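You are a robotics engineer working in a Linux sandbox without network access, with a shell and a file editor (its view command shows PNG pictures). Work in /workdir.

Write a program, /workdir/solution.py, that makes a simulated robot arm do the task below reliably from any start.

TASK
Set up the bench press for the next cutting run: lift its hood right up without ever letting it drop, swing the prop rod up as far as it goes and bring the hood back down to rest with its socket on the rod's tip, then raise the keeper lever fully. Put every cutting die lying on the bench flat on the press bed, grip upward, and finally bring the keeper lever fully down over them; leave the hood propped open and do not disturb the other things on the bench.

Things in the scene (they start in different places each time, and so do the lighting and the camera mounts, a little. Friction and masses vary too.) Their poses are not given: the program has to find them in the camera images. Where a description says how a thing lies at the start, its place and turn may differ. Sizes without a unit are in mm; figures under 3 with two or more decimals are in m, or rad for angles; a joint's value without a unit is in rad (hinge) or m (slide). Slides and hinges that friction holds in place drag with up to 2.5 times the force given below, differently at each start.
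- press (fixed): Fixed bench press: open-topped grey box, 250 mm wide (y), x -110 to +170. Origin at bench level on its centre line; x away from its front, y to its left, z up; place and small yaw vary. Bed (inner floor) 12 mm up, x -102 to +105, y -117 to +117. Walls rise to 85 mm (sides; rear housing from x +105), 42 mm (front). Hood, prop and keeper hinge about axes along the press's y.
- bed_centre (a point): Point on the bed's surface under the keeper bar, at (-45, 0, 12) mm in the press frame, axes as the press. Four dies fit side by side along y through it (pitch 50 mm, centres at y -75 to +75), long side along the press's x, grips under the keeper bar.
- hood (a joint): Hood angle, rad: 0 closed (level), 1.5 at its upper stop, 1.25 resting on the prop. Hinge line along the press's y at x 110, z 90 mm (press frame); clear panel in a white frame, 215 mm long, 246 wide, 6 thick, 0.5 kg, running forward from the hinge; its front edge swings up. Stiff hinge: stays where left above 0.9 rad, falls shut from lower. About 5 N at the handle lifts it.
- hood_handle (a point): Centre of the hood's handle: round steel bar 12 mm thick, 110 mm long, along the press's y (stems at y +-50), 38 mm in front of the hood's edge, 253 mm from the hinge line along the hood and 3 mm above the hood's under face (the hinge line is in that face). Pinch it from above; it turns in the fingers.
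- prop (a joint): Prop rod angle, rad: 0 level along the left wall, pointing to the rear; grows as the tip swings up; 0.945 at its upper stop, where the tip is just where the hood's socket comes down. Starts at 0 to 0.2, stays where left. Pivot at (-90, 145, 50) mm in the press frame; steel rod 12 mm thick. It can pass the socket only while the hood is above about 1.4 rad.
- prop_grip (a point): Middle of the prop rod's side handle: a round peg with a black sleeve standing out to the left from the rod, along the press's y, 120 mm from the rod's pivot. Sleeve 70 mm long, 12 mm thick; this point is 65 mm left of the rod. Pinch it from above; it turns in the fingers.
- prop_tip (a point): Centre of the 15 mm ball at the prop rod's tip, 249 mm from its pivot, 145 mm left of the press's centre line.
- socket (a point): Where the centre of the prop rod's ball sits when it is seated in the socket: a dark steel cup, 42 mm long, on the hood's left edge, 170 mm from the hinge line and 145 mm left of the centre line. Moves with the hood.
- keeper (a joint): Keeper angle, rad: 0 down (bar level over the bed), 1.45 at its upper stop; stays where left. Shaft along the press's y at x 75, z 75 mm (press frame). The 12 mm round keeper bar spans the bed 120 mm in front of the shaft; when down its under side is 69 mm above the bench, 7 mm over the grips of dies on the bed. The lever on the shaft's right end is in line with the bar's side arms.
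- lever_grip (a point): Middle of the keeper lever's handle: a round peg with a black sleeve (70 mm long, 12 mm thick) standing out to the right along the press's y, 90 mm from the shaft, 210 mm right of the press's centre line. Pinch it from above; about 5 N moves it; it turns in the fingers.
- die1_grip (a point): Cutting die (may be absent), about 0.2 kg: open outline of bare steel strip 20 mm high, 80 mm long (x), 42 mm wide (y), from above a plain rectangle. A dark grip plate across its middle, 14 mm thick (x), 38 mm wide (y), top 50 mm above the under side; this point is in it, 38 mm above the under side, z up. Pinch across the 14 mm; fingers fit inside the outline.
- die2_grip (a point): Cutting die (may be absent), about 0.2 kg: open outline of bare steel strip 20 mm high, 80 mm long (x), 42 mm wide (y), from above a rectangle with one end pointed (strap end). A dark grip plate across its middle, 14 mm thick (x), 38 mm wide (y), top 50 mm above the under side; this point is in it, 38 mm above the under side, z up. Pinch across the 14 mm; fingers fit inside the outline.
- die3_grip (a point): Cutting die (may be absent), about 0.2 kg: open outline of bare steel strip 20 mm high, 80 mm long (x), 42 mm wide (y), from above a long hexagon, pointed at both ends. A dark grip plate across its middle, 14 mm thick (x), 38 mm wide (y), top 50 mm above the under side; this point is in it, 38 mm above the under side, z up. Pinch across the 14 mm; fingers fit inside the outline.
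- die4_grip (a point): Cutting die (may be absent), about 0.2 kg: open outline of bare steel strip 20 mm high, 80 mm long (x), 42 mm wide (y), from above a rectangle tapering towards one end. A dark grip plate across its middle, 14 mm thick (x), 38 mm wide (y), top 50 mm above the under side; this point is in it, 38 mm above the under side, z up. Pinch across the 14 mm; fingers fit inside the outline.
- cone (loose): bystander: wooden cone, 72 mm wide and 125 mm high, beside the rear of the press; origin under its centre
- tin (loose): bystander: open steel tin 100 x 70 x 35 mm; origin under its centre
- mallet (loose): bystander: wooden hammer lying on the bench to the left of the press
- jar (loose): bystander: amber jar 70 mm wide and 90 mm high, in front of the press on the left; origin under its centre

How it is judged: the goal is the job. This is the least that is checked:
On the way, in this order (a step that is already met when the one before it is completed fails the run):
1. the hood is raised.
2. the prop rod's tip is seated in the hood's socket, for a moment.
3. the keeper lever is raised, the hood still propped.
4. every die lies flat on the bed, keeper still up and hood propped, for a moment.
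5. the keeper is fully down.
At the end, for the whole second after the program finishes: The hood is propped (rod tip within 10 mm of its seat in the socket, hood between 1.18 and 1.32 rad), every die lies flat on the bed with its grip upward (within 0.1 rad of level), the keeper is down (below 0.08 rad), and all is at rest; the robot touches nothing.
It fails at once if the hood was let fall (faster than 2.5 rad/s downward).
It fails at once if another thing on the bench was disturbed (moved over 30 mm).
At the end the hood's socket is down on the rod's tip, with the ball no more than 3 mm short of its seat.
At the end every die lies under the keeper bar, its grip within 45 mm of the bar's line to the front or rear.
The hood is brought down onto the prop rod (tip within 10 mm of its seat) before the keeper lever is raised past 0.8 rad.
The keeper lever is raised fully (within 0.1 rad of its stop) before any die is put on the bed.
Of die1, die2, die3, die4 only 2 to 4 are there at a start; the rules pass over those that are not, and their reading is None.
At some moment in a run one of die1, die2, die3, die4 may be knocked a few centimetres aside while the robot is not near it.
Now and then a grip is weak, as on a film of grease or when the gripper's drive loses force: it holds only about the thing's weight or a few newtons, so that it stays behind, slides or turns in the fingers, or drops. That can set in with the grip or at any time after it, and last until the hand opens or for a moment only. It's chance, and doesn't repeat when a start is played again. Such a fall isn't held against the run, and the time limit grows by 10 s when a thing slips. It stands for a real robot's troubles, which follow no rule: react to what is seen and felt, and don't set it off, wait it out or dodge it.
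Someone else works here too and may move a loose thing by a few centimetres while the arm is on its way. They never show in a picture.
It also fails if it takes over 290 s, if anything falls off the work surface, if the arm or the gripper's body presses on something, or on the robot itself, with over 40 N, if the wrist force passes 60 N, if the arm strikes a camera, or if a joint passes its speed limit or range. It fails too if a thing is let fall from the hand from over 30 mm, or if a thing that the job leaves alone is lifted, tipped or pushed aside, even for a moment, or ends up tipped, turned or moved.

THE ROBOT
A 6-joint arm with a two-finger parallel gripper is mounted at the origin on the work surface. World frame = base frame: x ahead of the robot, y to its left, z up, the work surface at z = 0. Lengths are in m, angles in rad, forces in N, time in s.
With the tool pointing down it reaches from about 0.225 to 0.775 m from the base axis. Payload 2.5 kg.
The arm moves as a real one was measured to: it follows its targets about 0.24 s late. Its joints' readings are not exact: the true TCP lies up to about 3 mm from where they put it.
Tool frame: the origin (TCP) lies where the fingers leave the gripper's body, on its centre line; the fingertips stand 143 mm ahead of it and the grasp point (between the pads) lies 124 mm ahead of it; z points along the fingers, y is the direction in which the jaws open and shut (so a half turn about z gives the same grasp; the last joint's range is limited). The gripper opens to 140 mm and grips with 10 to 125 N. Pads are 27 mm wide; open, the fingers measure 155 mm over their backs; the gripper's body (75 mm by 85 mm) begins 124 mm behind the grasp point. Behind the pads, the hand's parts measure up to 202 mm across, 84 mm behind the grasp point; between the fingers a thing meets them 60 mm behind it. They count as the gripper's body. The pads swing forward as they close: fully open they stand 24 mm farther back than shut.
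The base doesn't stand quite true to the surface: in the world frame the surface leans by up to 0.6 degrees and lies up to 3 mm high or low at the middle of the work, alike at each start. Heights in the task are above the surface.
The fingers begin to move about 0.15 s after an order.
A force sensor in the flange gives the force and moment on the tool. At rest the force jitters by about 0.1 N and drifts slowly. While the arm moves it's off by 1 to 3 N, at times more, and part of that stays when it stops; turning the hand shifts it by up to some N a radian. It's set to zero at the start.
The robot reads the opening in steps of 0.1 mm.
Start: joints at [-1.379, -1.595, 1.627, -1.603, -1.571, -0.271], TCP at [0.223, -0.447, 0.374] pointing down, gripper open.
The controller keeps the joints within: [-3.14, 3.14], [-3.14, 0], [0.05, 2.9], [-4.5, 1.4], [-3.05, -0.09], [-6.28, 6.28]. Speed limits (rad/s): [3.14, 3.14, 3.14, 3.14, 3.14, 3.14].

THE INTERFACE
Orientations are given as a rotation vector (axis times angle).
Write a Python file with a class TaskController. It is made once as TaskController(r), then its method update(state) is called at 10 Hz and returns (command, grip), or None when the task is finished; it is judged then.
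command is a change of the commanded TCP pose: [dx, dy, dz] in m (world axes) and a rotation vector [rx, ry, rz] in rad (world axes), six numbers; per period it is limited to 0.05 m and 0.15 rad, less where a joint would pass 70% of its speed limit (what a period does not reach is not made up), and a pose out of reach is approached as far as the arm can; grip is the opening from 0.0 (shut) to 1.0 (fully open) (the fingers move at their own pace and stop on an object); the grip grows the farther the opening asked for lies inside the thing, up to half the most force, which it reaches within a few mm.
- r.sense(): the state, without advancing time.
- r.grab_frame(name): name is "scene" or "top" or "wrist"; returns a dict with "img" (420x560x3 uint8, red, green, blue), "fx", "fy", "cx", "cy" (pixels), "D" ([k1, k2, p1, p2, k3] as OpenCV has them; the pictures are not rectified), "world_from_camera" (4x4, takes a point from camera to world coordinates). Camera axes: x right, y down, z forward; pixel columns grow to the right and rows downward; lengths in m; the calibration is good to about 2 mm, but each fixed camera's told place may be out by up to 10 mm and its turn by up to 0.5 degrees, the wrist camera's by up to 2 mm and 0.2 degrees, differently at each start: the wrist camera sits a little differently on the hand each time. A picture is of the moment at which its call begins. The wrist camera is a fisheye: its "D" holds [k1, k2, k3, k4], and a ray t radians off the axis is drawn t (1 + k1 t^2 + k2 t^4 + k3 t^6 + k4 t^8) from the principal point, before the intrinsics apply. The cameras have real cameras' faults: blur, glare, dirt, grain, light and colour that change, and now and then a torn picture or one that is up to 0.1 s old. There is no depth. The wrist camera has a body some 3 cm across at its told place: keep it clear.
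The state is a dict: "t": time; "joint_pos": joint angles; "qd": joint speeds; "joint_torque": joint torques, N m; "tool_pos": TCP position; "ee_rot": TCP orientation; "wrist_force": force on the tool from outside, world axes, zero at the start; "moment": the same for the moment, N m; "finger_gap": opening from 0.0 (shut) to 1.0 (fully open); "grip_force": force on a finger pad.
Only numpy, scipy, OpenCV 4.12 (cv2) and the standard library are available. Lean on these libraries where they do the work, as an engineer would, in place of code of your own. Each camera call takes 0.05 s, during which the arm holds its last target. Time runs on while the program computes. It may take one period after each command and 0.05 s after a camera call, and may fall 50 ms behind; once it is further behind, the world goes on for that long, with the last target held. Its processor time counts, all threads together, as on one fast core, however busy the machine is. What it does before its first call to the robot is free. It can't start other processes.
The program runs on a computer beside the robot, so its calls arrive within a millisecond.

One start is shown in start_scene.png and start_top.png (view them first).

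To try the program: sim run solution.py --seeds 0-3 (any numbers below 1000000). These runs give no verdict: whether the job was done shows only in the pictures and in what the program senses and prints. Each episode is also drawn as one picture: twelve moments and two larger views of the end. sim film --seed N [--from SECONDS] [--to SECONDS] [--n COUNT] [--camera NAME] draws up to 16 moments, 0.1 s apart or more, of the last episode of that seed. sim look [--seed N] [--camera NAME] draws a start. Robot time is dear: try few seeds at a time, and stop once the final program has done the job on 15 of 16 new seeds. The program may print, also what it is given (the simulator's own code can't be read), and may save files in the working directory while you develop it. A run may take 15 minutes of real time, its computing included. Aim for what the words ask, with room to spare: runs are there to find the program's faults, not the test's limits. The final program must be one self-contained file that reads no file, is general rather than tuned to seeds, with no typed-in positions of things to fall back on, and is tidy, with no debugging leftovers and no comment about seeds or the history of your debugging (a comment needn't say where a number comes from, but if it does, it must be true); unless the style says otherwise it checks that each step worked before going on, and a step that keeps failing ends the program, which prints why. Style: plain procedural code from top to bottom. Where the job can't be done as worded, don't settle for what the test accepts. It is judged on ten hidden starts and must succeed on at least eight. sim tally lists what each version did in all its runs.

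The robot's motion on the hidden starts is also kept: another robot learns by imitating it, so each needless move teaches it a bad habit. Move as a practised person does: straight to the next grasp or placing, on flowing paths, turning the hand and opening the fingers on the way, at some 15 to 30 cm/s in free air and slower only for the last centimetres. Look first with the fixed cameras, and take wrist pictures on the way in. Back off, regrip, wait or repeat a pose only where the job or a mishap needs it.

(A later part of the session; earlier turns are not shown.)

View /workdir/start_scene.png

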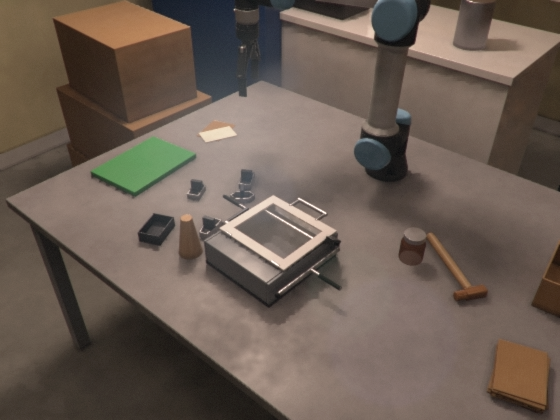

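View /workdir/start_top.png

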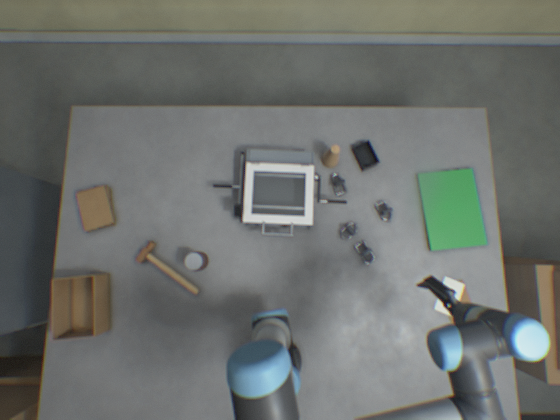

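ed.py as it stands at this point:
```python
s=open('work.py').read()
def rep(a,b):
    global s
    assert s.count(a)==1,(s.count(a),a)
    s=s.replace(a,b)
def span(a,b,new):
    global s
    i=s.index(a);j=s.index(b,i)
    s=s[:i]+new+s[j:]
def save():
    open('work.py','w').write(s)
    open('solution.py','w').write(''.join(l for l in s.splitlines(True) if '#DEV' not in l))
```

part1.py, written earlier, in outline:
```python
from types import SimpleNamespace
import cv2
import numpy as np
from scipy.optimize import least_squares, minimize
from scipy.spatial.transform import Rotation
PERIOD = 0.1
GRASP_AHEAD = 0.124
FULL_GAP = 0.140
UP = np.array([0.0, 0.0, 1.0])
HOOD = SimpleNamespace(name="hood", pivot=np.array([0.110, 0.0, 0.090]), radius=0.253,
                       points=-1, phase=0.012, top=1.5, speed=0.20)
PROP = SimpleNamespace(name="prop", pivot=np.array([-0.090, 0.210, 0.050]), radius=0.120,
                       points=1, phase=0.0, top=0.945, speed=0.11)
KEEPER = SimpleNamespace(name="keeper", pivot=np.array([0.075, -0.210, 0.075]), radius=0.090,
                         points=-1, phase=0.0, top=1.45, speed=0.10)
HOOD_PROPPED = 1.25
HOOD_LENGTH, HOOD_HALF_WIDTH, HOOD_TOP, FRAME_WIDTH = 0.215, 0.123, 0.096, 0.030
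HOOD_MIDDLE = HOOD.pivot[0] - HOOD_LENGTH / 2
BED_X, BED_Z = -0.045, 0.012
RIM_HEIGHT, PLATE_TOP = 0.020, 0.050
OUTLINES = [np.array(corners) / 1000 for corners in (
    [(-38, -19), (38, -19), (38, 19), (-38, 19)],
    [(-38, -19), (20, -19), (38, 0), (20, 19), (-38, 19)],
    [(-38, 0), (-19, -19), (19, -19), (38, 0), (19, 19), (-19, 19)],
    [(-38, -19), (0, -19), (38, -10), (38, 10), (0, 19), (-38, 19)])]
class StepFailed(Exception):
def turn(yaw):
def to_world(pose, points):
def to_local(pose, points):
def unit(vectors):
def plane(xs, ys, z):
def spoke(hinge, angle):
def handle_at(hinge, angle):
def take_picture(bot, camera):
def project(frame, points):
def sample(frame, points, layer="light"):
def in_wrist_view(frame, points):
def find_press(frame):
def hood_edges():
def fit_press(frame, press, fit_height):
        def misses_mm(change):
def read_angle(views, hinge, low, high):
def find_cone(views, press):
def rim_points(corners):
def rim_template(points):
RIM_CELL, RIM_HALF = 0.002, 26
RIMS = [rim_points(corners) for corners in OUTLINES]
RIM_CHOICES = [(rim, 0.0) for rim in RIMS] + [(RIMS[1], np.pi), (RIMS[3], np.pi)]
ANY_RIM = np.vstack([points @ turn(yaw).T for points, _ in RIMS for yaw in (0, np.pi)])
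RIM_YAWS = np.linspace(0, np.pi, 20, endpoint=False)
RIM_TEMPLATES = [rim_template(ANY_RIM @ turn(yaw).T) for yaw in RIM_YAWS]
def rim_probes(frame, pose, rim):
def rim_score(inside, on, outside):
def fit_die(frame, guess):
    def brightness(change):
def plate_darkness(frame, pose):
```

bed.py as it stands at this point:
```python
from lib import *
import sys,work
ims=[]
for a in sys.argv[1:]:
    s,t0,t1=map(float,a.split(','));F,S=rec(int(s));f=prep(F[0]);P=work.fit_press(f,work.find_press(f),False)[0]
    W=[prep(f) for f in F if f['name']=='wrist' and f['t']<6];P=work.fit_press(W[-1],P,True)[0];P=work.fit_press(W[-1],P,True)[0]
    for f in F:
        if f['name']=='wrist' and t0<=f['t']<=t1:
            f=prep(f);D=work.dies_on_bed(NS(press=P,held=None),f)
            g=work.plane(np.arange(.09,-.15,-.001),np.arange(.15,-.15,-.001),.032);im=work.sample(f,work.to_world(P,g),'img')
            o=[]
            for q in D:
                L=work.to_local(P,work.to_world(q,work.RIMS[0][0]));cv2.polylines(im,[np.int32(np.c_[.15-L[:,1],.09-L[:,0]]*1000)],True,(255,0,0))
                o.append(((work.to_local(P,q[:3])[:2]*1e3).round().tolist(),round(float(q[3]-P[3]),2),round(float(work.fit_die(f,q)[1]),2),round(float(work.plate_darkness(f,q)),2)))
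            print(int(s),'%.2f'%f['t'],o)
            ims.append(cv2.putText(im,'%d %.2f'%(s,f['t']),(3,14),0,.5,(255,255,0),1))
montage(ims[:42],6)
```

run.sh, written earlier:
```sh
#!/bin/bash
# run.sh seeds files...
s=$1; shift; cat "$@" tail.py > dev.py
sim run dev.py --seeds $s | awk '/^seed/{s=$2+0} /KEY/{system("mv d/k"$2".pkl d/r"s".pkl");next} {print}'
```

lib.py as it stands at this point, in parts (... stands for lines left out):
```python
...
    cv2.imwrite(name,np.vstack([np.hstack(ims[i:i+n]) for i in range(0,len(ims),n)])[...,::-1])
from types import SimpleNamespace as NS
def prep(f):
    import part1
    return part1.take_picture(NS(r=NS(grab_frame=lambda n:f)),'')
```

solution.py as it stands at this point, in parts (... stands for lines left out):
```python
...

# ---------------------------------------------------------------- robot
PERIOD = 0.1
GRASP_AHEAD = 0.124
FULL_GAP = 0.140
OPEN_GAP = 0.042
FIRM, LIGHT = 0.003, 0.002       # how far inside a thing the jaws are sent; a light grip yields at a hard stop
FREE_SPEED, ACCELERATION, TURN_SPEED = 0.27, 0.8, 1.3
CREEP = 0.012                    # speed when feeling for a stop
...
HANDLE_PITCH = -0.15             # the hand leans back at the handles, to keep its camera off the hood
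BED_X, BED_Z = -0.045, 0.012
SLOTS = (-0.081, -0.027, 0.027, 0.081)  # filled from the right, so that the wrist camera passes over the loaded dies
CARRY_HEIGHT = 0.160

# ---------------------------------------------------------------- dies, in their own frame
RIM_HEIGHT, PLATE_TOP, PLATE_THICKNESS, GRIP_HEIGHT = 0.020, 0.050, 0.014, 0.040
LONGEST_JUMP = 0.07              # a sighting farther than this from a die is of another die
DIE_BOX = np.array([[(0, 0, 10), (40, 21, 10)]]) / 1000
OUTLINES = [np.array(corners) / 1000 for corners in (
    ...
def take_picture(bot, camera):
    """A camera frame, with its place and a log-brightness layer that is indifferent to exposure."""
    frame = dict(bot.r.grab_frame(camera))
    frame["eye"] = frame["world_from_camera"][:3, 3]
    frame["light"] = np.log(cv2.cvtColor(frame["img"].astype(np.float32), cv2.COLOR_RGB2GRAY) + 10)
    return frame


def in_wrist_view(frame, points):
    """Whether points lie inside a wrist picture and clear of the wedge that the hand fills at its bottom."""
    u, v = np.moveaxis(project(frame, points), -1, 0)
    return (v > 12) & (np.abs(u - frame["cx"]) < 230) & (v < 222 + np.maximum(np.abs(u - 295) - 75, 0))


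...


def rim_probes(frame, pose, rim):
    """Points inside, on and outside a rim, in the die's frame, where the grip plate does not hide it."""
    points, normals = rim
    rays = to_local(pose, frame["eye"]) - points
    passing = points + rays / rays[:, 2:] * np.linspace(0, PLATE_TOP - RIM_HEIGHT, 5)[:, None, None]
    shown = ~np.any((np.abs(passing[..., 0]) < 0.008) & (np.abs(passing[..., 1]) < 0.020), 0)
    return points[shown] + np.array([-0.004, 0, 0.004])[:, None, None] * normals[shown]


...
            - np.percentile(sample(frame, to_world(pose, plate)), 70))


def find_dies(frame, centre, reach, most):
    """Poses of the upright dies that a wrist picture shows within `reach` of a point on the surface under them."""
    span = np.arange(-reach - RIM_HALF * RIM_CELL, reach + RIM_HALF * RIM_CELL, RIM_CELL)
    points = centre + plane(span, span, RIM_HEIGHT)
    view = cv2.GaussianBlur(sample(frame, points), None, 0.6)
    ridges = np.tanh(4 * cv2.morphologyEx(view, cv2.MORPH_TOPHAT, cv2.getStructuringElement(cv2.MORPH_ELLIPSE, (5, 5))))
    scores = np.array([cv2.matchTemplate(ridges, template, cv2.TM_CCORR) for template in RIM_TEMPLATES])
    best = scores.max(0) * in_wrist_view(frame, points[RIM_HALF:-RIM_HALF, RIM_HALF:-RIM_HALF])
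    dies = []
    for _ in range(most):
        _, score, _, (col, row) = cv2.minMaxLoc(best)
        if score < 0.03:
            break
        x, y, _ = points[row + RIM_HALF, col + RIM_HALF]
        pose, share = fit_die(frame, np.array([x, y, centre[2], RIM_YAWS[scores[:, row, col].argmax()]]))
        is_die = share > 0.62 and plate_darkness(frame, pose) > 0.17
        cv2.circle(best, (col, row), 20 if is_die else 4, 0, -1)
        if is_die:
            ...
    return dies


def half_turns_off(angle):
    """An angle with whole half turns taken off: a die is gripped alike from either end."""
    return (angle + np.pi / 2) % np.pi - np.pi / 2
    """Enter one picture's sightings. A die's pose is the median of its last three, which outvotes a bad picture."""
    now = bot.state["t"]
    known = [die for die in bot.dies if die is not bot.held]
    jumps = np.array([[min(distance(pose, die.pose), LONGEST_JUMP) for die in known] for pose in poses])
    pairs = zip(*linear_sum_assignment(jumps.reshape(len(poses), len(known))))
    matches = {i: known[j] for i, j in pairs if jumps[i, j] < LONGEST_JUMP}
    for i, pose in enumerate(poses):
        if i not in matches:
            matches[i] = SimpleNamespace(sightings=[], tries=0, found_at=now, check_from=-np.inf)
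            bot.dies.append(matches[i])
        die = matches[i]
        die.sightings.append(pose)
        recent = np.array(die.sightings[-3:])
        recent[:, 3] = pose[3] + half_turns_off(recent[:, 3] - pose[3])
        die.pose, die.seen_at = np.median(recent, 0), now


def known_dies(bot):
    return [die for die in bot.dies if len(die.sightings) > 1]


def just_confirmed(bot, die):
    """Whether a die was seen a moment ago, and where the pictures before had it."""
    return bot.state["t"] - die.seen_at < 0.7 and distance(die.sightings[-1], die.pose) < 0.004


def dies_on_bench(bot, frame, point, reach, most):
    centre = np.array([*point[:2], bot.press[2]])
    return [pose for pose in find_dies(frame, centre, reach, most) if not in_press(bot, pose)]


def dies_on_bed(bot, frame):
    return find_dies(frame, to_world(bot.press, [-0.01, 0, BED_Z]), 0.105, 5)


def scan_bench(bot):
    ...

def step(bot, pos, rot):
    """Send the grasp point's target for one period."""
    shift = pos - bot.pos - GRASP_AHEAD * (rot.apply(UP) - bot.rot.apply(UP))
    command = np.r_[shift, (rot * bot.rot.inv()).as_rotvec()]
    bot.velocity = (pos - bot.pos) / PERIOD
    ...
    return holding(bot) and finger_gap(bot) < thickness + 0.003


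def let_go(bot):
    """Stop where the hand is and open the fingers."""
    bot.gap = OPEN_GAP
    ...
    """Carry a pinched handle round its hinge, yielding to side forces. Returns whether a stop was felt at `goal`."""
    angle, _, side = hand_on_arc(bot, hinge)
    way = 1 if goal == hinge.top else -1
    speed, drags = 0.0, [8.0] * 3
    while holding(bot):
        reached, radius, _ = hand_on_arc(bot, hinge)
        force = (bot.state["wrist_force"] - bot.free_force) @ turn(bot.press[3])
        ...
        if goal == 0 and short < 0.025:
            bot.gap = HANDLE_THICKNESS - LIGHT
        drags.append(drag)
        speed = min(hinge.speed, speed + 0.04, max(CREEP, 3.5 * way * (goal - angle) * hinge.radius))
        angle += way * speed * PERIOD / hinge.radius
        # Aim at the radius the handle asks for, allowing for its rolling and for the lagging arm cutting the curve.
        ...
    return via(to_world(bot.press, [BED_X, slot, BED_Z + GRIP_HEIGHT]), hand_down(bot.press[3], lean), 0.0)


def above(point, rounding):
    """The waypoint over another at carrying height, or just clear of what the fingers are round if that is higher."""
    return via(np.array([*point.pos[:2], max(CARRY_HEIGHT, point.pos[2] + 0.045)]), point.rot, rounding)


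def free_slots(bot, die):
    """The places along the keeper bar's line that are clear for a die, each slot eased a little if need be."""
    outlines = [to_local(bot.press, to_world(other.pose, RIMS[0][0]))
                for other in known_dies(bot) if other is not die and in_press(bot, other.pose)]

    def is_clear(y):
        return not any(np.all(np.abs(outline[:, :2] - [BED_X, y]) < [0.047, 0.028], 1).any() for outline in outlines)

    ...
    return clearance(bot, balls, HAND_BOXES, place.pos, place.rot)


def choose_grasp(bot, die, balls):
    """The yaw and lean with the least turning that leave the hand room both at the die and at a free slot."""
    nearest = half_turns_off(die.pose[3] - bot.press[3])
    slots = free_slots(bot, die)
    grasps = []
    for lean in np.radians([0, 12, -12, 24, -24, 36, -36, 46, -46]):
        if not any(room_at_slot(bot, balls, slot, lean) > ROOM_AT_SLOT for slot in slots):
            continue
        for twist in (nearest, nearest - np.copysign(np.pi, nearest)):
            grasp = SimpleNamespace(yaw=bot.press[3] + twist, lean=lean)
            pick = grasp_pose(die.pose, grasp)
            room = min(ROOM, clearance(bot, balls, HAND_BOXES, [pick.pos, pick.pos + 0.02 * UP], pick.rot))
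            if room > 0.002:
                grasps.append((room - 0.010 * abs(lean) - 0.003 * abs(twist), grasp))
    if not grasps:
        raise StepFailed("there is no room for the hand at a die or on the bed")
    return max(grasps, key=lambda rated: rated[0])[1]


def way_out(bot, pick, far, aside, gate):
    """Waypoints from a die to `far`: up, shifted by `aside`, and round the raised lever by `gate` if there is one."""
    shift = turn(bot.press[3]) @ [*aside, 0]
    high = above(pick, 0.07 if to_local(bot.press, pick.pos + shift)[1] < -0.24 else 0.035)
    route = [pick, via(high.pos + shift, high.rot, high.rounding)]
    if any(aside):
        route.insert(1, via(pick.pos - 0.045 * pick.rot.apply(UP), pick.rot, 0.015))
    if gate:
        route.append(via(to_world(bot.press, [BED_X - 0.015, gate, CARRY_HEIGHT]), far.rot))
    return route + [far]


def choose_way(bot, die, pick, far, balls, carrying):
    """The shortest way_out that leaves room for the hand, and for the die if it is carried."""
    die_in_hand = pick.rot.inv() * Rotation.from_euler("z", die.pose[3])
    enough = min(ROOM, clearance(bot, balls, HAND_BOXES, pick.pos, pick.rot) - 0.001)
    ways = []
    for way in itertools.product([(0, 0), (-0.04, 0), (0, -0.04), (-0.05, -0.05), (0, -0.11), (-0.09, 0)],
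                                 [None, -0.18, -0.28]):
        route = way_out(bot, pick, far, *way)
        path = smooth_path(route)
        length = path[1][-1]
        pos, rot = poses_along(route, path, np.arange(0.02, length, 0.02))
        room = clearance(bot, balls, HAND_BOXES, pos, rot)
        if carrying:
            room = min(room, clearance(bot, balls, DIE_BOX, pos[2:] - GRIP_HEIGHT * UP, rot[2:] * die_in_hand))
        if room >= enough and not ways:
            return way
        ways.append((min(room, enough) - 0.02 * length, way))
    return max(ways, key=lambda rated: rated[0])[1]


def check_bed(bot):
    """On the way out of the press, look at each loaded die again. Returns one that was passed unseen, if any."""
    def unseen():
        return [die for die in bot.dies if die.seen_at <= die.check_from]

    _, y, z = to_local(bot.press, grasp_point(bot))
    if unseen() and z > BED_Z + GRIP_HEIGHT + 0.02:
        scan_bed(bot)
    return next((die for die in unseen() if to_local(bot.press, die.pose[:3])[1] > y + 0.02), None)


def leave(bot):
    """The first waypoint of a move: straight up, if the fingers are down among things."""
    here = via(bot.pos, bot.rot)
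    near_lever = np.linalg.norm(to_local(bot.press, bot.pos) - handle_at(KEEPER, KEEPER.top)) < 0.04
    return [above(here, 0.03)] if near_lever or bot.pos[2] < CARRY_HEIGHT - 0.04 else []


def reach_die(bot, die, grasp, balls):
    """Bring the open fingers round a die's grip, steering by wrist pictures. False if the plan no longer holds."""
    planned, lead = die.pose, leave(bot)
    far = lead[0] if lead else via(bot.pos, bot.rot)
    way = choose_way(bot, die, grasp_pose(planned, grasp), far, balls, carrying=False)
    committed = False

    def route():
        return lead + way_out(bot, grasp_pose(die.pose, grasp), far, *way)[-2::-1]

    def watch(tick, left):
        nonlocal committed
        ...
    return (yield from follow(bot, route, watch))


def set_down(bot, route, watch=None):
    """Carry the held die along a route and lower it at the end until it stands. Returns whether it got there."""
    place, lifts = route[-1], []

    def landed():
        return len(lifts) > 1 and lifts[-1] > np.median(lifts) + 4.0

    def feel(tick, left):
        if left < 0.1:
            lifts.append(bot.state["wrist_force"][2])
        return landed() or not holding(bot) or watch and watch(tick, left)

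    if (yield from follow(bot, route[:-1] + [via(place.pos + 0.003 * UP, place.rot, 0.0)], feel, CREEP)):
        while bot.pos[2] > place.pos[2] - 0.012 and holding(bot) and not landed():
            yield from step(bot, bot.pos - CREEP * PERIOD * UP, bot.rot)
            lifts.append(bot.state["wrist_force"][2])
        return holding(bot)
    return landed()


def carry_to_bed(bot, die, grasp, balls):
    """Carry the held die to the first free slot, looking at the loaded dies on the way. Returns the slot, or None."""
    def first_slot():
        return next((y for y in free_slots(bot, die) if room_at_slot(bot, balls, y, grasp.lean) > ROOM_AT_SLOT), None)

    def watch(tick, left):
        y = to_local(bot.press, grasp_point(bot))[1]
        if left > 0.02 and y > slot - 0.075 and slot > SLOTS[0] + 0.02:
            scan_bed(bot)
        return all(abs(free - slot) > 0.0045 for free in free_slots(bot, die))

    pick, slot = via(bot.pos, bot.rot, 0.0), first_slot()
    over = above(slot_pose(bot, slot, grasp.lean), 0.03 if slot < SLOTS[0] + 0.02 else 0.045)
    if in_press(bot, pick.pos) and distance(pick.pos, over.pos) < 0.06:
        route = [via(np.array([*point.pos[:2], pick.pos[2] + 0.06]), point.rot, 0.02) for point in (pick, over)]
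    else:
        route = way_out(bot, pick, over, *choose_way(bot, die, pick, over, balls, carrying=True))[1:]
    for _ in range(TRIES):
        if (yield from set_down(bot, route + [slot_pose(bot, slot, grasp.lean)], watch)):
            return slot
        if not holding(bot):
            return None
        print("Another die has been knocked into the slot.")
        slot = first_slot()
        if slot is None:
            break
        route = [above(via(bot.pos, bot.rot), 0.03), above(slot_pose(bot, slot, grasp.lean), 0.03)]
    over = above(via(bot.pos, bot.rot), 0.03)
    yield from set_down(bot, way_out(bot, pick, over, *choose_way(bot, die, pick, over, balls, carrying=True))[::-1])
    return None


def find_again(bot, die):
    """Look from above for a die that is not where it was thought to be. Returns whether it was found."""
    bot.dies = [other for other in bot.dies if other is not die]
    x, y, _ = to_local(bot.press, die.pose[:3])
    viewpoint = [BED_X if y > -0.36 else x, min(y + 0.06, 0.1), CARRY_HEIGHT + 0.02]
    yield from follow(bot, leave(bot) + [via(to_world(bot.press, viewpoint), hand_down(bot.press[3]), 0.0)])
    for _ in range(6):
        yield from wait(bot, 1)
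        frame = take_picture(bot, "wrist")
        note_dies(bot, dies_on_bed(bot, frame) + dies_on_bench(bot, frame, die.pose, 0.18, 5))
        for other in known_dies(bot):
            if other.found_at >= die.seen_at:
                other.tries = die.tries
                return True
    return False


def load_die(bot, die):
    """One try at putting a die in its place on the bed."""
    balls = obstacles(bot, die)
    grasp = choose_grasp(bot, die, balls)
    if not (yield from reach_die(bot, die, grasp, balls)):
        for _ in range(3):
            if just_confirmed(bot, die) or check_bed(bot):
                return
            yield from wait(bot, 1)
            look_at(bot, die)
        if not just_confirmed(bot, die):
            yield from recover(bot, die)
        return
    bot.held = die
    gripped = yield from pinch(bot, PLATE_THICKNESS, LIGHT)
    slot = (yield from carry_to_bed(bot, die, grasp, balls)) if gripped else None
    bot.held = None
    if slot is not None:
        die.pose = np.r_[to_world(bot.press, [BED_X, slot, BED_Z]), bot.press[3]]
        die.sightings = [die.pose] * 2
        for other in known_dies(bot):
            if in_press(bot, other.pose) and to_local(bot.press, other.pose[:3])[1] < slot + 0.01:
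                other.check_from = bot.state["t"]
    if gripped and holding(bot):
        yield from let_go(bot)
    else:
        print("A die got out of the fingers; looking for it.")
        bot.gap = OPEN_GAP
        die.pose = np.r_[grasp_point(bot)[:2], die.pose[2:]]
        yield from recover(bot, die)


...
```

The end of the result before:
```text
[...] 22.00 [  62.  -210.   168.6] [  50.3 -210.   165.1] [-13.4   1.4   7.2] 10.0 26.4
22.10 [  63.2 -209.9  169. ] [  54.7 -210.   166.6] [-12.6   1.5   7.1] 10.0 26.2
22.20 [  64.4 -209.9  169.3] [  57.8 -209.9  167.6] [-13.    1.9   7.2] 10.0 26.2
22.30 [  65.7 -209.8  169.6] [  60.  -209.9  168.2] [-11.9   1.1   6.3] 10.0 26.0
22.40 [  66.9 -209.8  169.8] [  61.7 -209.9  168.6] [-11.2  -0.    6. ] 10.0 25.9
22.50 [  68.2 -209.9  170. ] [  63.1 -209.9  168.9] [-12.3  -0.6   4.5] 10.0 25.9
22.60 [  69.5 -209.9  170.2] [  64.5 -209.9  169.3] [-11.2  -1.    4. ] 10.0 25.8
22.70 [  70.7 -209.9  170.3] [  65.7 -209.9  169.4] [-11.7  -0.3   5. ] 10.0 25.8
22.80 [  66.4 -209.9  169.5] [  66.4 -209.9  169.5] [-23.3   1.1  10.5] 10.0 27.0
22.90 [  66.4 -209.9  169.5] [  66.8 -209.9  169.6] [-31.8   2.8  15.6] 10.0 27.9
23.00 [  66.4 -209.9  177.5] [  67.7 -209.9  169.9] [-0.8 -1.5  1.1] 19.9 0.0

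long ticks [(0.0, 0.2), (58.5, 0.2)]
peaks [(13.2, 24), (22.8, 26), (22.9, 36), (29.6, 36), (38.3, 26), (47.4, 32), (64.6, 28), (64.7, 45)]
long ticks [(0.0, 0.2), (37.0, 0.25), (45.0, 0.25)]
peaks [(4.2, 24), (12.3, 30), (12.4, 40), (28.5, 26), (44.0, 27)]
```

```bash
cd /workdir; python3 - <<'E'
from ed import *
rep("0.020, 0.050, 0.014, 0.040","0.020, 0.050, 0.014, 0.045")
rep("CARRY_HEIGHT = 0.160","CARRY_HEIGHT, LIFT_HEIGHT = 0.160, 0.120  # of the grasp point, over the press and over the open bench")
rep("FIRM, LIGHT = 0.003, 0.002       # how far inside a thing the jaws are sent; a light grip yields at a hard stop","FIRM, LIGHT, GENTLE = 0.003, 0.002, 0.0016  # how far inside a thing the jaws are sent; lighter grips yield at a stop")
rep("pinch(bot, PLATE_THICKNESS, LIGHT)","pinch(bot, PLATE_THICKNESS, GENTLE)")
rep('''    frame["eye"] =''','''    frame["hand_row"] = 204 if bot.held else 221
    frame["eye"] =''')
rep("(v < 222 + np","(v < frame[\"hand_row\"] + np")
rep("clear of the wedge that the hand fills at its bottom.","above the wedge that the hand and its load fill.")
rep("where the grip plate does not hide it.","where neither grip plate nor hand hides it.")
rep('''    return points[shown] +''','''    in_view = shown & in_wrist_view(frame, to_world(pose, points))
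    shown = in_view if in_view.mean() > 0.4 else shown
    return points[shown] +''')
span("def find_dies","    span = np.arange(-reach",'''def find_dies(frame, centre, reach, most, least_share):
    """Poses of the upright dies that a wrist picture shows within `reach` of a point on the surface under them."""
''')
span("        is_die = share","def half_turns_off",'''        cv2.circle(best, (col, row), 4, 0, -1)
        if share > 0.85 or share > least_share and plate_darkness(frame, pose) > 0.17:
            dies.append(pose)
            offsets = np.abs(to_local(pose, centres))
            best[(offsets[..., 0] < 0.06) & (offsets[..., 1] < 0.034)] = 0
    return dies


''')
rep("    best = scores.max(0) * in_wrist_view(frame, points[RIM_HALF:-RIM_HALF, RIM_HALF:-RIM_HALF])\n","    centres = points[RIM_HALF:-RIM_HALF, RIM_HALF:-RIM_HALF]\n    best = scores.max(0) * in_wrist_view(frame, centres)\n")
rep("points[row + RIM_HALF, col + RIM_HALF]","centres[row, col]")
rep("find_dies(frame, centre, reach, most) if","find_dies(frame, centre, reach, most, 0.62) if")
rep("    return find_dies(frame, to_world(bot.press, [-0.01, 0, BED_Z]), 0.105, 5)\n",'''    poses = find_dies(frame, to_world(bot.press, [0, 0, BED_Z]), 0.105, 6, 0.76)
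    return [pose for pose in poses if np.all(np.abs(to_local(bot.press, pose[:3])[:2]) < [0.085, 0.102])]
''')
rep('''    jumps = np.array([[min(distance(pose, die.pose), LONGEST_JUMP) for die in known] for pose in poses])
''','''    jumps = np.array([[min(distance(pose, die.pose), LONGEST_JUMP) if abs(pose[2] - die.pose[2]) < 0.008
                       else LONGEST_JUMP for die in known] for pose in poses])
''')
rep("LONGEST_JUMP = 0.07 ","LONGEST_JUMP = 0.08 ")
rep("check_from=-np.inf)","confirmed_at=-np.inf, check_from=-np.inf)")
rep('''np.median(recent, 0), now
''','''np.median(recent, 0), now
        if len(recent) > 1 and distance(pose, die.pose) < 0.004:
            die.confirmed_at = now
''')
rep('''return bot.state["t"] - die.seen_at < 0.7 and distance(die.sightings[-1], die.pose) < 0.004''','''return bot.state["t"] - die.confirmed_at < 0.5 and distance(die.sightings[-1], die.pose) < 0.008''')
rep('''    shift = pos - bot.pos - GRASP''','''    pos = bot.pos + (pos - bot.pos) * LONGEST_STEP / max(np.linalg.norm(pos - bot.pos), LONGEST_STEP)
    shift = pos - bot.pos - GRASP''')
rep("GRASP_AHEAD = 0.124\n","LONGEST_STEP = 0.033\nGRASP_AHEAD = 0.124\n")
rep('''def let_go(bot):''','''def halt(bot):
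    """Take the target back to about where the lagging hand can stop."""
    place = (2 * grasp_point(bot) + bot.pos) / 3
    for _ in range(2):
        yield from step(bot, place, bot.rot)


def let_go(bot):''')
rep("3.5 * way * (goal - angle) * hinge.radius))","3.5 * (way * (goal - angle) * hinge.radius - early)))")
rep("    speed, drags = 0.0, [8.0] * 3\n","    early = 0.004 if goal == 0 else 0.0\n    speed, drags = 0.0, [8.0] * 3\n")
span("def way_out","def check_bed",'''def way_out(bot, pick, far, aside, gate):
    """Waypoints from a die to `far`: up, shifted by `aside`, and through a point before the lever at y = `gate`."""
    x, y, _ = to_local(bot.press, pick.pos) + [*aside, 0]
    far_x, far_y, _ = to_local(bot.press, far.pos)
    gated = gate is not None and y + 0.03 < gate < far_y
    height = LIFT_HEIGHT if gated and y + 0.09 < gate else CARRY_HEIGHT
    route = [pick, via(to_world(bot.press, [x, y, height]), pick.rot, 0.06 if y < -0.24 else 0.035)]
    if any(aside):
        route.insert(1, via(pick.pos - 0.045 * pick.rot.apply(UP), pick.rot, 0.02))
    if gated:
        gate_x = min(np.interp(gate, [y, far_y], [x, far_x]), BED_X - 0.01)
        rot = Slerp([y, gate + 0.06], Rotation.concatenate([pick.rot, far.rot]))(gate)
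        route.append(via(to_world(bot.press, [gate_x, gate, CARRY_HEIGHT]), rot))
    return route + [far]


def choose_way(bot, die, pick, far, balls, carrying):
    """The shortest way_out that leaves room for the hand, and for the die if it is carried; else the roomiest."""
    die_in_hand = pick.rot.inv() * Rotation.from_euler("z", die.pose[3])
    enough = min(ROOM, clearance(bot, balls, HAND_BOXES, pick.pos, pick.rot) - 0.001)
    routes = {way: way_out(bot, pick, far, *way) for way in itertools.product(
        [(0, 0), (-0.04, 0), (0, -0.04), (-0.05, -0.05), (0, -0.11), (-0.09, 0)], [None, -0.19, -0.28])}
    lengths = {way: np.linalg.norm(np.diff([point.pos for point in route], axis=0), axis=1).sum() + 0.1 * any(way[0])
               for way, route in routes.items()}
    rooms = {}
    for way in sorted(routes, key=lengths.get):
        path = smooth_path(routes[way])
        pos, rot = poses_along(routes[way], path, np.linspace(0.02, path[1][-1], 24))
        rooms[way] = clearance(bot, balls, HAND_BOXES, pos, rot)
        if carrying:
            aloft = pos[:, 2] > pick.pos[2] + 0.055
            rooms[way] = min(rooms[way],
                             clearance(bot, balls, DIE_BOX, pos[aloft] - GRIP_HEIGHT * UP, rot[aloft] * die_in_hand))
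        if rooms[way] >= enough:
            return way
    return max(rooms, key=lambda way: rooms[way] - 0.01 * lengths[way])


def loaded_right_of(bot, y):
    """The dies on the bed that the wrist camera has in sight when the hand is over the bed at y."""
    return [die for die in known_dies(bot)
            if die is not bot.held and in_press(bot, die.pose) and to_local(bot.press, die.pose[:3])[1] < y + 0.01]


''')
rep('''        for other in known_dies(bot):
            if in_press(bot, other.pose) and to_local(bot.press, other.pose[:3])[1] < slot + 0.01:
                other.check_from = bot.state["t"]
''','''        for other in loaded_right_of(bot, slot):
            other.check_from = bot.state["t"]
''')
span("def set_down","def load_die(",'''def set_down(bot, route, watch=None):
    """Carry the held die along a route and lower it at the end until it stands. Returns whether it got there."""
    place, lifts, slid = route[-1], [], False

    def landed():
        return len(lifts) > 1 and lifts[-1] > np.median(lifts) + 4.0

    def feel(tick, left):
        nonlocal slid
        if left < 0.1:
            lifts.append(bot.state["wrist_force"][2])
        # A die that has slid down the pads is squeezed less, and will land early.
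        slid = left < 0.035 and bot.state["grip_force"] < 0.88 * bot.first_grip_force
        return landed() or not holding(bot) or slid or watch and watch(tick, left)

    if (yield from follow(bot, route[:-1] + [via(place.pos + 0.003 * UP, place.rot, 0.0)], feel, CREEP)) or slid:
        if slid: print("SLID",bot.state["t"],bot.state["grip_force"],bot.first_grip_force)  #DEV
        while bot.pos[2] > place.pos[2] - 0.010 and holding(bot) and not landed():
            yield from step(bot, np.r_[place.pos[:2], bot.pos[2] - CREEP * PERIOD], bot.rot)
            lifts.append(bot.state["wrist_force"][2])
        return holding(bot)
    return landed()


def carry_to_bed(bot, die, grasp, balls):
    """Carry the held die to the first free slot, looking at the loaded dies on the way. Returns the slot, or None."""
    picked_at = bot.state["t"]

    def first_slot():
        return next((y for y in free_slots(bot, die) if hand_fits(bot, balls, y, grasp.lean)), None)

    def unconfirmed():
        return [other for other in loaded_right_of(bot, slot) if other.confirmed_at < picked_at - 1.5]

    def watch(tick, left):
        short = slot - to_local(bot.press, grasp_point(bot))[1]
        if left > 0.03 and short < 0.09 and loaded_right_of(bot, slot):
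            scan_bed(bot)
            return short < 0.04 and unconfirmed() or not is_clear(bot, die, slot, 0.002)
        elif tick % 4 == 0: take_picture(bot, "wrist")  #DEV
        return False

    pick, slot = via(bot.pos, bot.rot, 0.0), first_slot()
    if slot is None:
        return None
    over = above(slot_pose(bot, slot, grasp.lean), 0.03 if slot < SLOTS[0] + 0.02 else 0.045)
    if in_press(bot, pick.pos) and distance(pick.pos, over.pos) < 0.06:
        route = [via(np.array([*point.pos[:2], pick.pos[2] + 0.06]), point.rot, 0.02) for point in (pick, over)]
    else:
        route = way_out(bot, pick, over, *choose_way(bot, die, pick, over, balls, carrying=True))[1:]
    for _ in range(TRIES):
        if (yield from set_down(bot, route + [slot_pose(bot, slot, grasp.lean)], watch)):
            print("put %.1f"%bot.state["t"],slot,round((grasp_point(bot)-slot_pose(bot, slot, 0).pos)[2]*1e3,1),round(grasp.lean,2),round(grasp.room,4),len(route),"%.2f"%(bot.state["grip_force"]/bot.first_grip_force),end="; ")  #DEV
            return slot
        if not holding(bot):
            return None
        print(bot.state["t"],end=" ")  #DEV
        print("The loaded dies are not as they were left; looking over the bed.")
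        yield from halt(bot)
        if unconfirmed():
            lookout = above(slot_pose(bot, min(slot + 0.05, 0.09), grasp.lean), 0.0)
            yield from follow(bot, leave(bot) + [lookout])
            for _ in range(8):
                yield from wait(bot, 1)
                scan_bed(bot)
                if not unconfirmed():
                    break
        lost, slot = unconfirmed(), first_slot()
        for other in lost:
            other.check_from = bot.state["t"]
        if lost or slot is None:
            break
        route = leave(bot) + [above(slot_pose(bot, slot, grasp.lean), 0.03)]
    over = above(via(bot.pos, bot.rot), 0.03)
    yield from set_down(bot, way_out(bot, pick, over, *choose_way(bot, die, pick, over, balls, carrying=True))[::-1])
    return None


def find_again(bot, die):
    """Look for a die that is not where it was thought to be: from here, then from above. Returns whether it was found."""
    bot.dies = [other for other in bot.dies if other is not die]
    x, y, _ = to_local(bot.press, die.pose[:3])
    lookout = to_world(bot.press, [min(x, BED_X) if y > -0.36 else x, min(y + 0.06, 0.1), CARRY_HEIGHT + 0.02])
    for look in range(10):
        if look == 4:
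            yield from follow(bot, leave(bot) + [via(lookout, hand_down(bot.press[3]), 0.0)])
        yield from wait(bot, 1)
        frame = take_picture(bot, "wrist")
        note_dies(bot, dies_on_bed(bot, frame) + dies_on_bench(bot, frame, die.pose, 0.18, 5))
        for other in known_dies(bot):
            if other.found_at >= die.seen_at and just_confirmed(bot, other):
                other.tries = die.tries
                return True
    return False


''')
span("def free_slots","def choose_grasp",'''def is_clear(bot, die, y, margin):
    """Whether a die put under the keeper bar at y would be `margin` clear of the other dies."""
    outlines = [to_local(bot.press, to_world(other.pose, RIMS[0][0])) for other in known_dies(bot) if other is not die]
    return not any(np.all(np.abs(outline[:, :2] - [BED_X, y]) - margin < [0.042, 0.023], 1).any() for outline in outlines)


def free_slots(bot, die):
    """The slots that are clear for a die, each eased a little to one side if need be."""
    eased = [[slot + ease for ease in (0, 0.004, -0.004, 0.008, -0.008) if is_clear(bot, die, slot + ease, 0.005)]
             for slot in SLOTS]
    return [places[0] for places in eased if places]


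def hand_fits(bot, balls, slot, lean):
    place = slot_pose(bot, slot, lean)
    return lean == 0 or clearance(bot, balls, HAND_BOXES, place.pos, place.rot) > ROOM_AT_SLOT


''')
rep("room_at_slot(bot, balls, slot, lean) > ROOM_AT_SLOT for","hand_fits(bot, balls, slot, lean) for")
span("def above(","def is_clear",'''def above(point, rounding):
    return via(np.array([*point.pos[:2], CARRY_HEIGHT]), point.rot, rounding)


''')
span("def leave","def reach_die",'''def leave(bot):
    """The first waypoint of a move: straight up, if the fingers are round the lever or down among things."""
    if np.linalg.norm(to_local(bot.press, bot.pos) - handle_at(KEEPER, KEEPER.top)) < 0.035:
        return [via(bot.pos + 0.05 * UP, bot.rot, 0.03)]
    return [above(via(bot.pos, bot.rot), 0.03)] if bot.pos[2] < (0.15 if in_press(bot, bot.pos) else 0.085) else []


''')
rep('''        if not just_confirmed(bot, die):
            yield from recover(bot, die)
''','''        if not just_confirmed(bot, die):
            yield from (recover if len(die.sightings) > 3 else find_again)(bot, die)
''')
rep('''        die.pose = np.r_[grasp_point(bot)[:2], die.pose[2:]]
''','''        die.pose, die.seen_at = np.r_[grasp_point(bot)[:2], die.pose[2:]], bot.state["t"]
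''')
rep('''        return lead + way_out(bot, grasp_pose(die.pose, grasp), far, *way)[-2::-1]
''','''        pick = grasp_pose(die.pose, grasp)
        if close_by:
            return [via(pick.pos + 0.06 * UP, pick.rot, 0.02), pick]
        return lead + way_out(bot, pick, far, *way)[-2::-1]
''')
rep("    committed = False\n","    close_by = distance(bot.pos, planned) < 0.05 and 0.03 < bot.pos[2] - planned[2] - GRIP_HEIGHT < 0.11\n    committed = False\n")
rep("just_confirmed(bot,die),end","just_confirmed(bot,die),to_local(bot.press,bot.pos),end")
save()
E
sed -i 's/import part1$/import work as part1/; s/NS(r=NS(grab/NS(held=None,r=NS(grab/' lib.py
python3 bed.py 0,44,45 1,41.5,43 2,57.3,58.4; time ./run.sh 0-3 work.py
```

```text
0 44.45 [([-46.0, -27.0], 3.14, 1.0, 0.68), ([-45.0, -83.0], 3.14, 0.86, 0.23)]
0 44.60 [([-46.0, -27.0], 3.14, 1.0, 0.5), ([-45.0, -83.0], 3.15, 0.86, 0.28), ([-56.0, 29.0], 3.25, 1.0, 0.07)]
0 44.75 [([-46.0, -27.0], 3.14, 1.0, 0.41), ([-45.0, -83.0], 3.16, 0.93, 0.31), ([-55.0, 29.0], 3.25, 1.0, 0.06)]
0 44.90 [([-46.0, -27.0], 3.14, 1.0, 0.41), ([-45.0, -83.0], 3.16, 0.93, 0.31), ([-56.0, 29.0], 3.25, 1.0, 0.08)]
1 41.95 [([-44.0, -83.0], -0.01, 1.0, 0.62)]
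2 57.90 [([-45.0, 26.0], 3.14, 1.0, 0.37), ([-57.0, -27.0], 3.27, 1.0, 0.4), ([-57.0, -81.0], 3.25, 1.0, 0.43)]
2 58.05 [([-45.0, 27.0], 3.14, 1.0, 0.58), ([-57.0, -27.0], 3.27, 1.0, 0.53), ([-58.0, -81.0], 3.25, 1.0, 0.54), ([-49.0, 82.0], 3.12, 1.0, 0.02)]
2 58.20 [([-45.0, 27.0], 3.15, 1.0, 0.41), ([-57.0, -27.0], 3.26, 1.0, 0.35), ([-58.0, -81.0], 3.24, 1.0, 0.39), ([-49.0, 82.0], 3.12, 1.0, 0.12)]
2 58.35 [([-45.0, 27.0], 3.14, 1.0, 0.63), ([-57.0, -25.0], 3.27, 1.0, 0.61), ([-49.0, 82.0], 3.12, 1.0, 0.16)]
seed 0: ran (28.25 s)
  peaks (forces smoothed over 0.04 s; joint_speed as a share of its limit): {'wrist_N': 35.83, 'joint_speed': 0.49}
  printed:
    hood 7.3 1.508 True; prop 12.3 0.946 True; hood 16.7 1.254 True; keeper 21.9 1.442 True; dies [([-138.0, -306.0], 10), ([-35.0, -389.0], 8), ([77.0, -321.0], 9), ([-30.0, -192.0], 6)] [ 0.5748  0.0307 -0.0004 -0.1131] 0.0 0.0026
    Traceback (most recent call last):
      File "/workdir/dev.py", line 1070, in update
        try: o=s.c.update(st)
               ~~~~~~~~~~^^^^
      File "/workdir/dev.py", line 1052, in update
        return next(self.job, None)
      File "/workdir/dev.py", line 1032, in set_up_press
        yield from load_dies(bot)
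      File "/workdir/dev.py", line 1002, in load_dies
        yield from load_die(bot, die)
      File "/workdir/dev.py", line 952, in load_die
        slot = (yield from carry_to_bed(bot, die, grasp, balls)) if gripped else None
                ^^^^^^^^^^^^^^^^^^^^^^^^^^^^^^^^^^^^^^^^^^^^^^^
      File "/workdir/dev.py", line 891, in carry_to_bed
        if (yield from set_down(bot, route + [slot_pose(bot, slot, grasp.lean)], watch)):
            ^^^^^^^^^^^^^^^^^^^^^^^^^^^^^^^^^^^^^^^^^^^^^^^^^^^^^^^^^^^^^^^^^^^^^^^^^^^
      File "/workdir/dev.py", line 855, in set_down
        if (yield from follow(bot, route[:-1] + [via(place.pos + 0.003 * UP, place.rot, 0.0)], feel, CREEP)) or slid:
            ^^^^^^^^^^^^^^^^^^^^^^^^^^^^^^^^^^^^^^^^^^^^^^^^^^^^^^^^^^^^^^^^^^^^^^^^^^^^^^^^^^^^^^^^^^^^^^^
      File "/workdir/dev.py", line 482, in follow
        if watch and watch(tick, marks[-1] - travelled):
                     ~~~~~^^^^^^^^^^^^^^^^^^^^^^^^^^^^^
      File "/workdir/dev.py", line 852, in feel
        slid = left < 0.035 and bot.state["grip_force"] < 0.88 * bot.first_grip_force
                                                                 ^^^^^^^^^^^^^^^^^^^^
    AttributeError: 'types.SimpleNamespace' object has no attribute 'first_grip_force'
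seed 1: ran (29.05 s)
  peaks (forces smoothed over 0.04 s; joint_speed as a share of its limit): {'wrist_N': 32.85, 'joint_speed': 0.51}
  printed:
    hood 7.3 1.508 True; prop 12.8 0.990 True; hood 17.1 1.254 True; keeper 22.6 1.464 True; dies [([-125.0, -460.0], 10), ([-288.0, -300.0], 8), ([-168.0, -213.0], 8), ([-27.0, -368.0], 7)] [ 0.6002  0.042  -0.0009  0.1002] 0.0 0.0001
    Traceback (most recent call last):
      File "/workdir/dev.py", line 1070, in update
        try: o=s.c.update(st)
               ~~~~~~~~~~^^^^
      File "/workdir/dev.py", line 1052, in update
        return next(self.job, None)
      File "/workdir/dev.py", line 1032, in set_up_press
        yield from load_dies(bot)
      File "/workdir/dev.py", line 1002, in load_dies
        yield from load_die(bot, die)
      File "/workdir/dev.py", line 952, in load_die
        slot = (yield from carry_to_bed(bot, die, grasp, balls)) if gripped else None
                ^^^^^^^^^^^^^^^^^^^^^^^^^^^^^^^^^^^^^^^^^^^^^^^
      File "/workdir/dev.py", line 891, in carry_to_bed
        if (yield from set_down(bot, route + [slot_pose(bot, slot, grasp.lean)], watch)):
            ^^^^^^^^^^^^^^^^^^^^^^^^^^^^^^^^^^^^^^^^^^^^^^^^^^^^^^^^^^^^^^^^^^^^^^^^^^^
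      File "/workdir/dev.py", line 855, in set_down
        if (yield from follow(bot, route[:-1] + [via(place.pos + 0.003 * UP, place.rot, 0.0)], feel, CREEP)) or slid:
            ^^^^^^^^^^^^^^^^^^^^^^^^^^^^^^^^^^^^^^^^^^^^^^^^^^^^^^^^^^^^^^^^^^^^^^^^^^^^^^^^^^^^^^^^^^^^^^^
      File "/workdir/dev.py", line 482, in follow
        if watch and watch(tick, marks[-1] - travelled):
                     ~~~~~^^^^^^^^^^^^^^^^^^^^^^^^^^^^^
      File "/workdir/dev.py", line 852, in feel
        slid = left < 0.035 and bot.state["grip_force"] < 0.88 * bot.first_grip_force
                                                                 ^^^^^^^^^^^^^^^^^^^^
    AttributeError: 'types.SimpleNamespace' object has no attribute 'first_grip_force'
seed 2: ran (30.35 s)
  peaks (forces smoothed over 0.04 s; joint_speed as a share of its limit): {'wrist_N': 32.94, 'joint_speed': 0.34}; upsets: ['die1 was moved 19 mm at 24.5 s']
  printed:
    hood 7.7 1.508 True; prop 13.1 0.990 True; hood 17.4 1.254 True; keeper 22.8 1.465 True; dies [([-36.0, -425.0], 11), ([94.0, -496.0], 10), ([-46.0, -575.0], 6), ([41.0, -320.0], 9)] [ 0.5439  0.1235 -0.0007 -0.1047] 0.0 0.0017
    replan 25.0 24.3 3 False [ 0.0416 -0.3227  0.0835]; Traceback (most recent call last):
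      File "/workdir/dev.py", line 1070, in update
        try: o=s.c.update(st)
               ~~~~~~~~~~^^^^
      File "/workdir/dev.py", line 1052, in update
        return next(self.job, None)
      File "/workdir/dev.py", line 1032, in set_up_press
        yield from load_dies(bot)
      File "/workdir/dev.py", line 1002, in load_dies
        yield from load_die(bot, die)
      File "/workdir/dev.py", line 952, in load_die
        slot = (yield from carry_to_bed(bot, die, grasp, balls)) if gripped else None
                ^^^^^^^^^^^^^^^^^^^^^^^^^^^^^^^^^^^^^^^^^^^^^^^
      File "/workdir/dev.py", line 891, in carry_to_bed
        if (yield from set_down(bot, route + [slot_pose(bot, slot, grasp.lean)], watch)):
            ^^^^^^^^^^^^^^^^^^^^^^^^^^^^^^^^^^^^^^^^^^^^^^^^^^^^^^^^^^^^^^^^^^^^^^^^^^^
      File "/workdir/dev.py", line 855, in set_down
        if (yield from follow(bot, route[:-1] + [via(place.pos + 0.003 * UP, place.rot, 0.0)], feel, CREEP)) or slid:
            ^^^^^^^^^^^^^^^^^^^^^^^^^^^^^^^^^^^^^^^^^^^^^^^^^^^^^^^^^^^^^^^^^^^^^^^^^^^^^^^^^^^^^^^^^^^^^^^
      File "/workdir/dev.py", line 482, in follow
        if watch and watch(tick, marks[-1] - travelled):
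                     ~~~~~^^^^^^^^^^^^^^^^^^^^^^^^^^^^^
      File "/workdir/dev.py", line 852, in feel
        slid = left < 0.035 and bot.state["grip_force"] < 0.88 * bot.first_grip_force
                                                                 ^^^^^^^^^^^^^^^^^^^^
    AttributeError: 'types.SimpleNamespace' object has no attribute 'first_grip_force'
seed 3: ran (29.4 s)
  peaks (forces smoothed over 0.04 s; joint_speed as a share of its limit): {'wrist_N': 31.22, 'joint_speed': 0.32}; upsets: ['die1 was moved 25 mm at 0.6 s']
  printed:
    hood 7.5 1.509 True; prop 13.1 0.996 True; hood 17.4 1.254 True; keeper 22.8 1.468 True; dies [([-179.0, -423.0], 9), ([11.0, -398.0], 9), ([-155.0, -304.0], 9)] [0.5628 0.0994 0.0008 0.0112] 0.0 0.0006
    Traceback (most recent call last):
      File "/workdir/dev.py", line 1070, in update
        try: o=s.c.update(st)
               ~~~~~~~~~~^^^^
      File "/workdir/dev.py", line 1052, in update
        return next(self.job, None)
      File "/workdir/dev.py", line 1032, in set_up_press
        yield from load_dies(bot)
      File "/workdir/dev.py", line 1002, in load_dies
        yield from load_die(bot, die)
      File "/workdir/dev.py", line 952, in load_die
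        slot = (yield from carry_to_bed(bot, die, grasp, balls)) if gripped else None
                ^^^^^^^^^^^^^^^^^^^^^^^^^^^^^^^^^^^^^^^^^^^^^^^
      File "/workdir/dev.py", line 891, in carry_to_bed
        if (yield from set_down(bot, route + [slot_pose(bot, slot, grasp.lean)], watch)):
            ^^^^^^^^^^^^^^^^^^^^^^^^^^^^^^^^^^^^^^^^^^^^^^^^^^^^^^^^^^^^^^^^^^^^^^^^^^^
      File "/workdir/dev.py", line 855, in set_down
        if (yield from follow(bot, route[:-1] + [via(place.pos + 0.003 * UP, place.rot, 0.0)], feel, CREEP)) or slid:
            ^^^^^^^^^^^^^^^^^^^^^^^^^^^^^^^^^^^^^^^^^^^^^^^^^^^^^^^^^^^^^^^^^^^^^^^^^^^^^^^^^^^^^^^^^^^^^^^
      File "/workdir/dev.py", line 482, in follow
        if watch and watch(tick, marks[-1] - travelled):
                     ~~~~~^^^^^^^^^^^^^^^^^^^^^^^^^^^^^
      File "/workdir/dev.py", line 852, in feel
        slid = left < 0.035 and bot.state["grip_force"] < 0.88 * bot.first_grip_force
                                                                 ^^^^^^^^^^^^^^^^^^^^
    AttributeError: 'types.SimpleNamespace' object has no attribute 'first_grip_force'
seed 0 drawn, picture: /workdir/pics/film_35_0.png
seed 1 drawn, picture: /workdir/pics/film_35_1.png
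seed 2 drawn, picture: /workdir/pics/film_35_2.png
seed 3 drawn, picture: /workdir/pics/film_35_3.png
4 run

real	0m46.537s
user	0m0.050s
sys	0m0.031s
```

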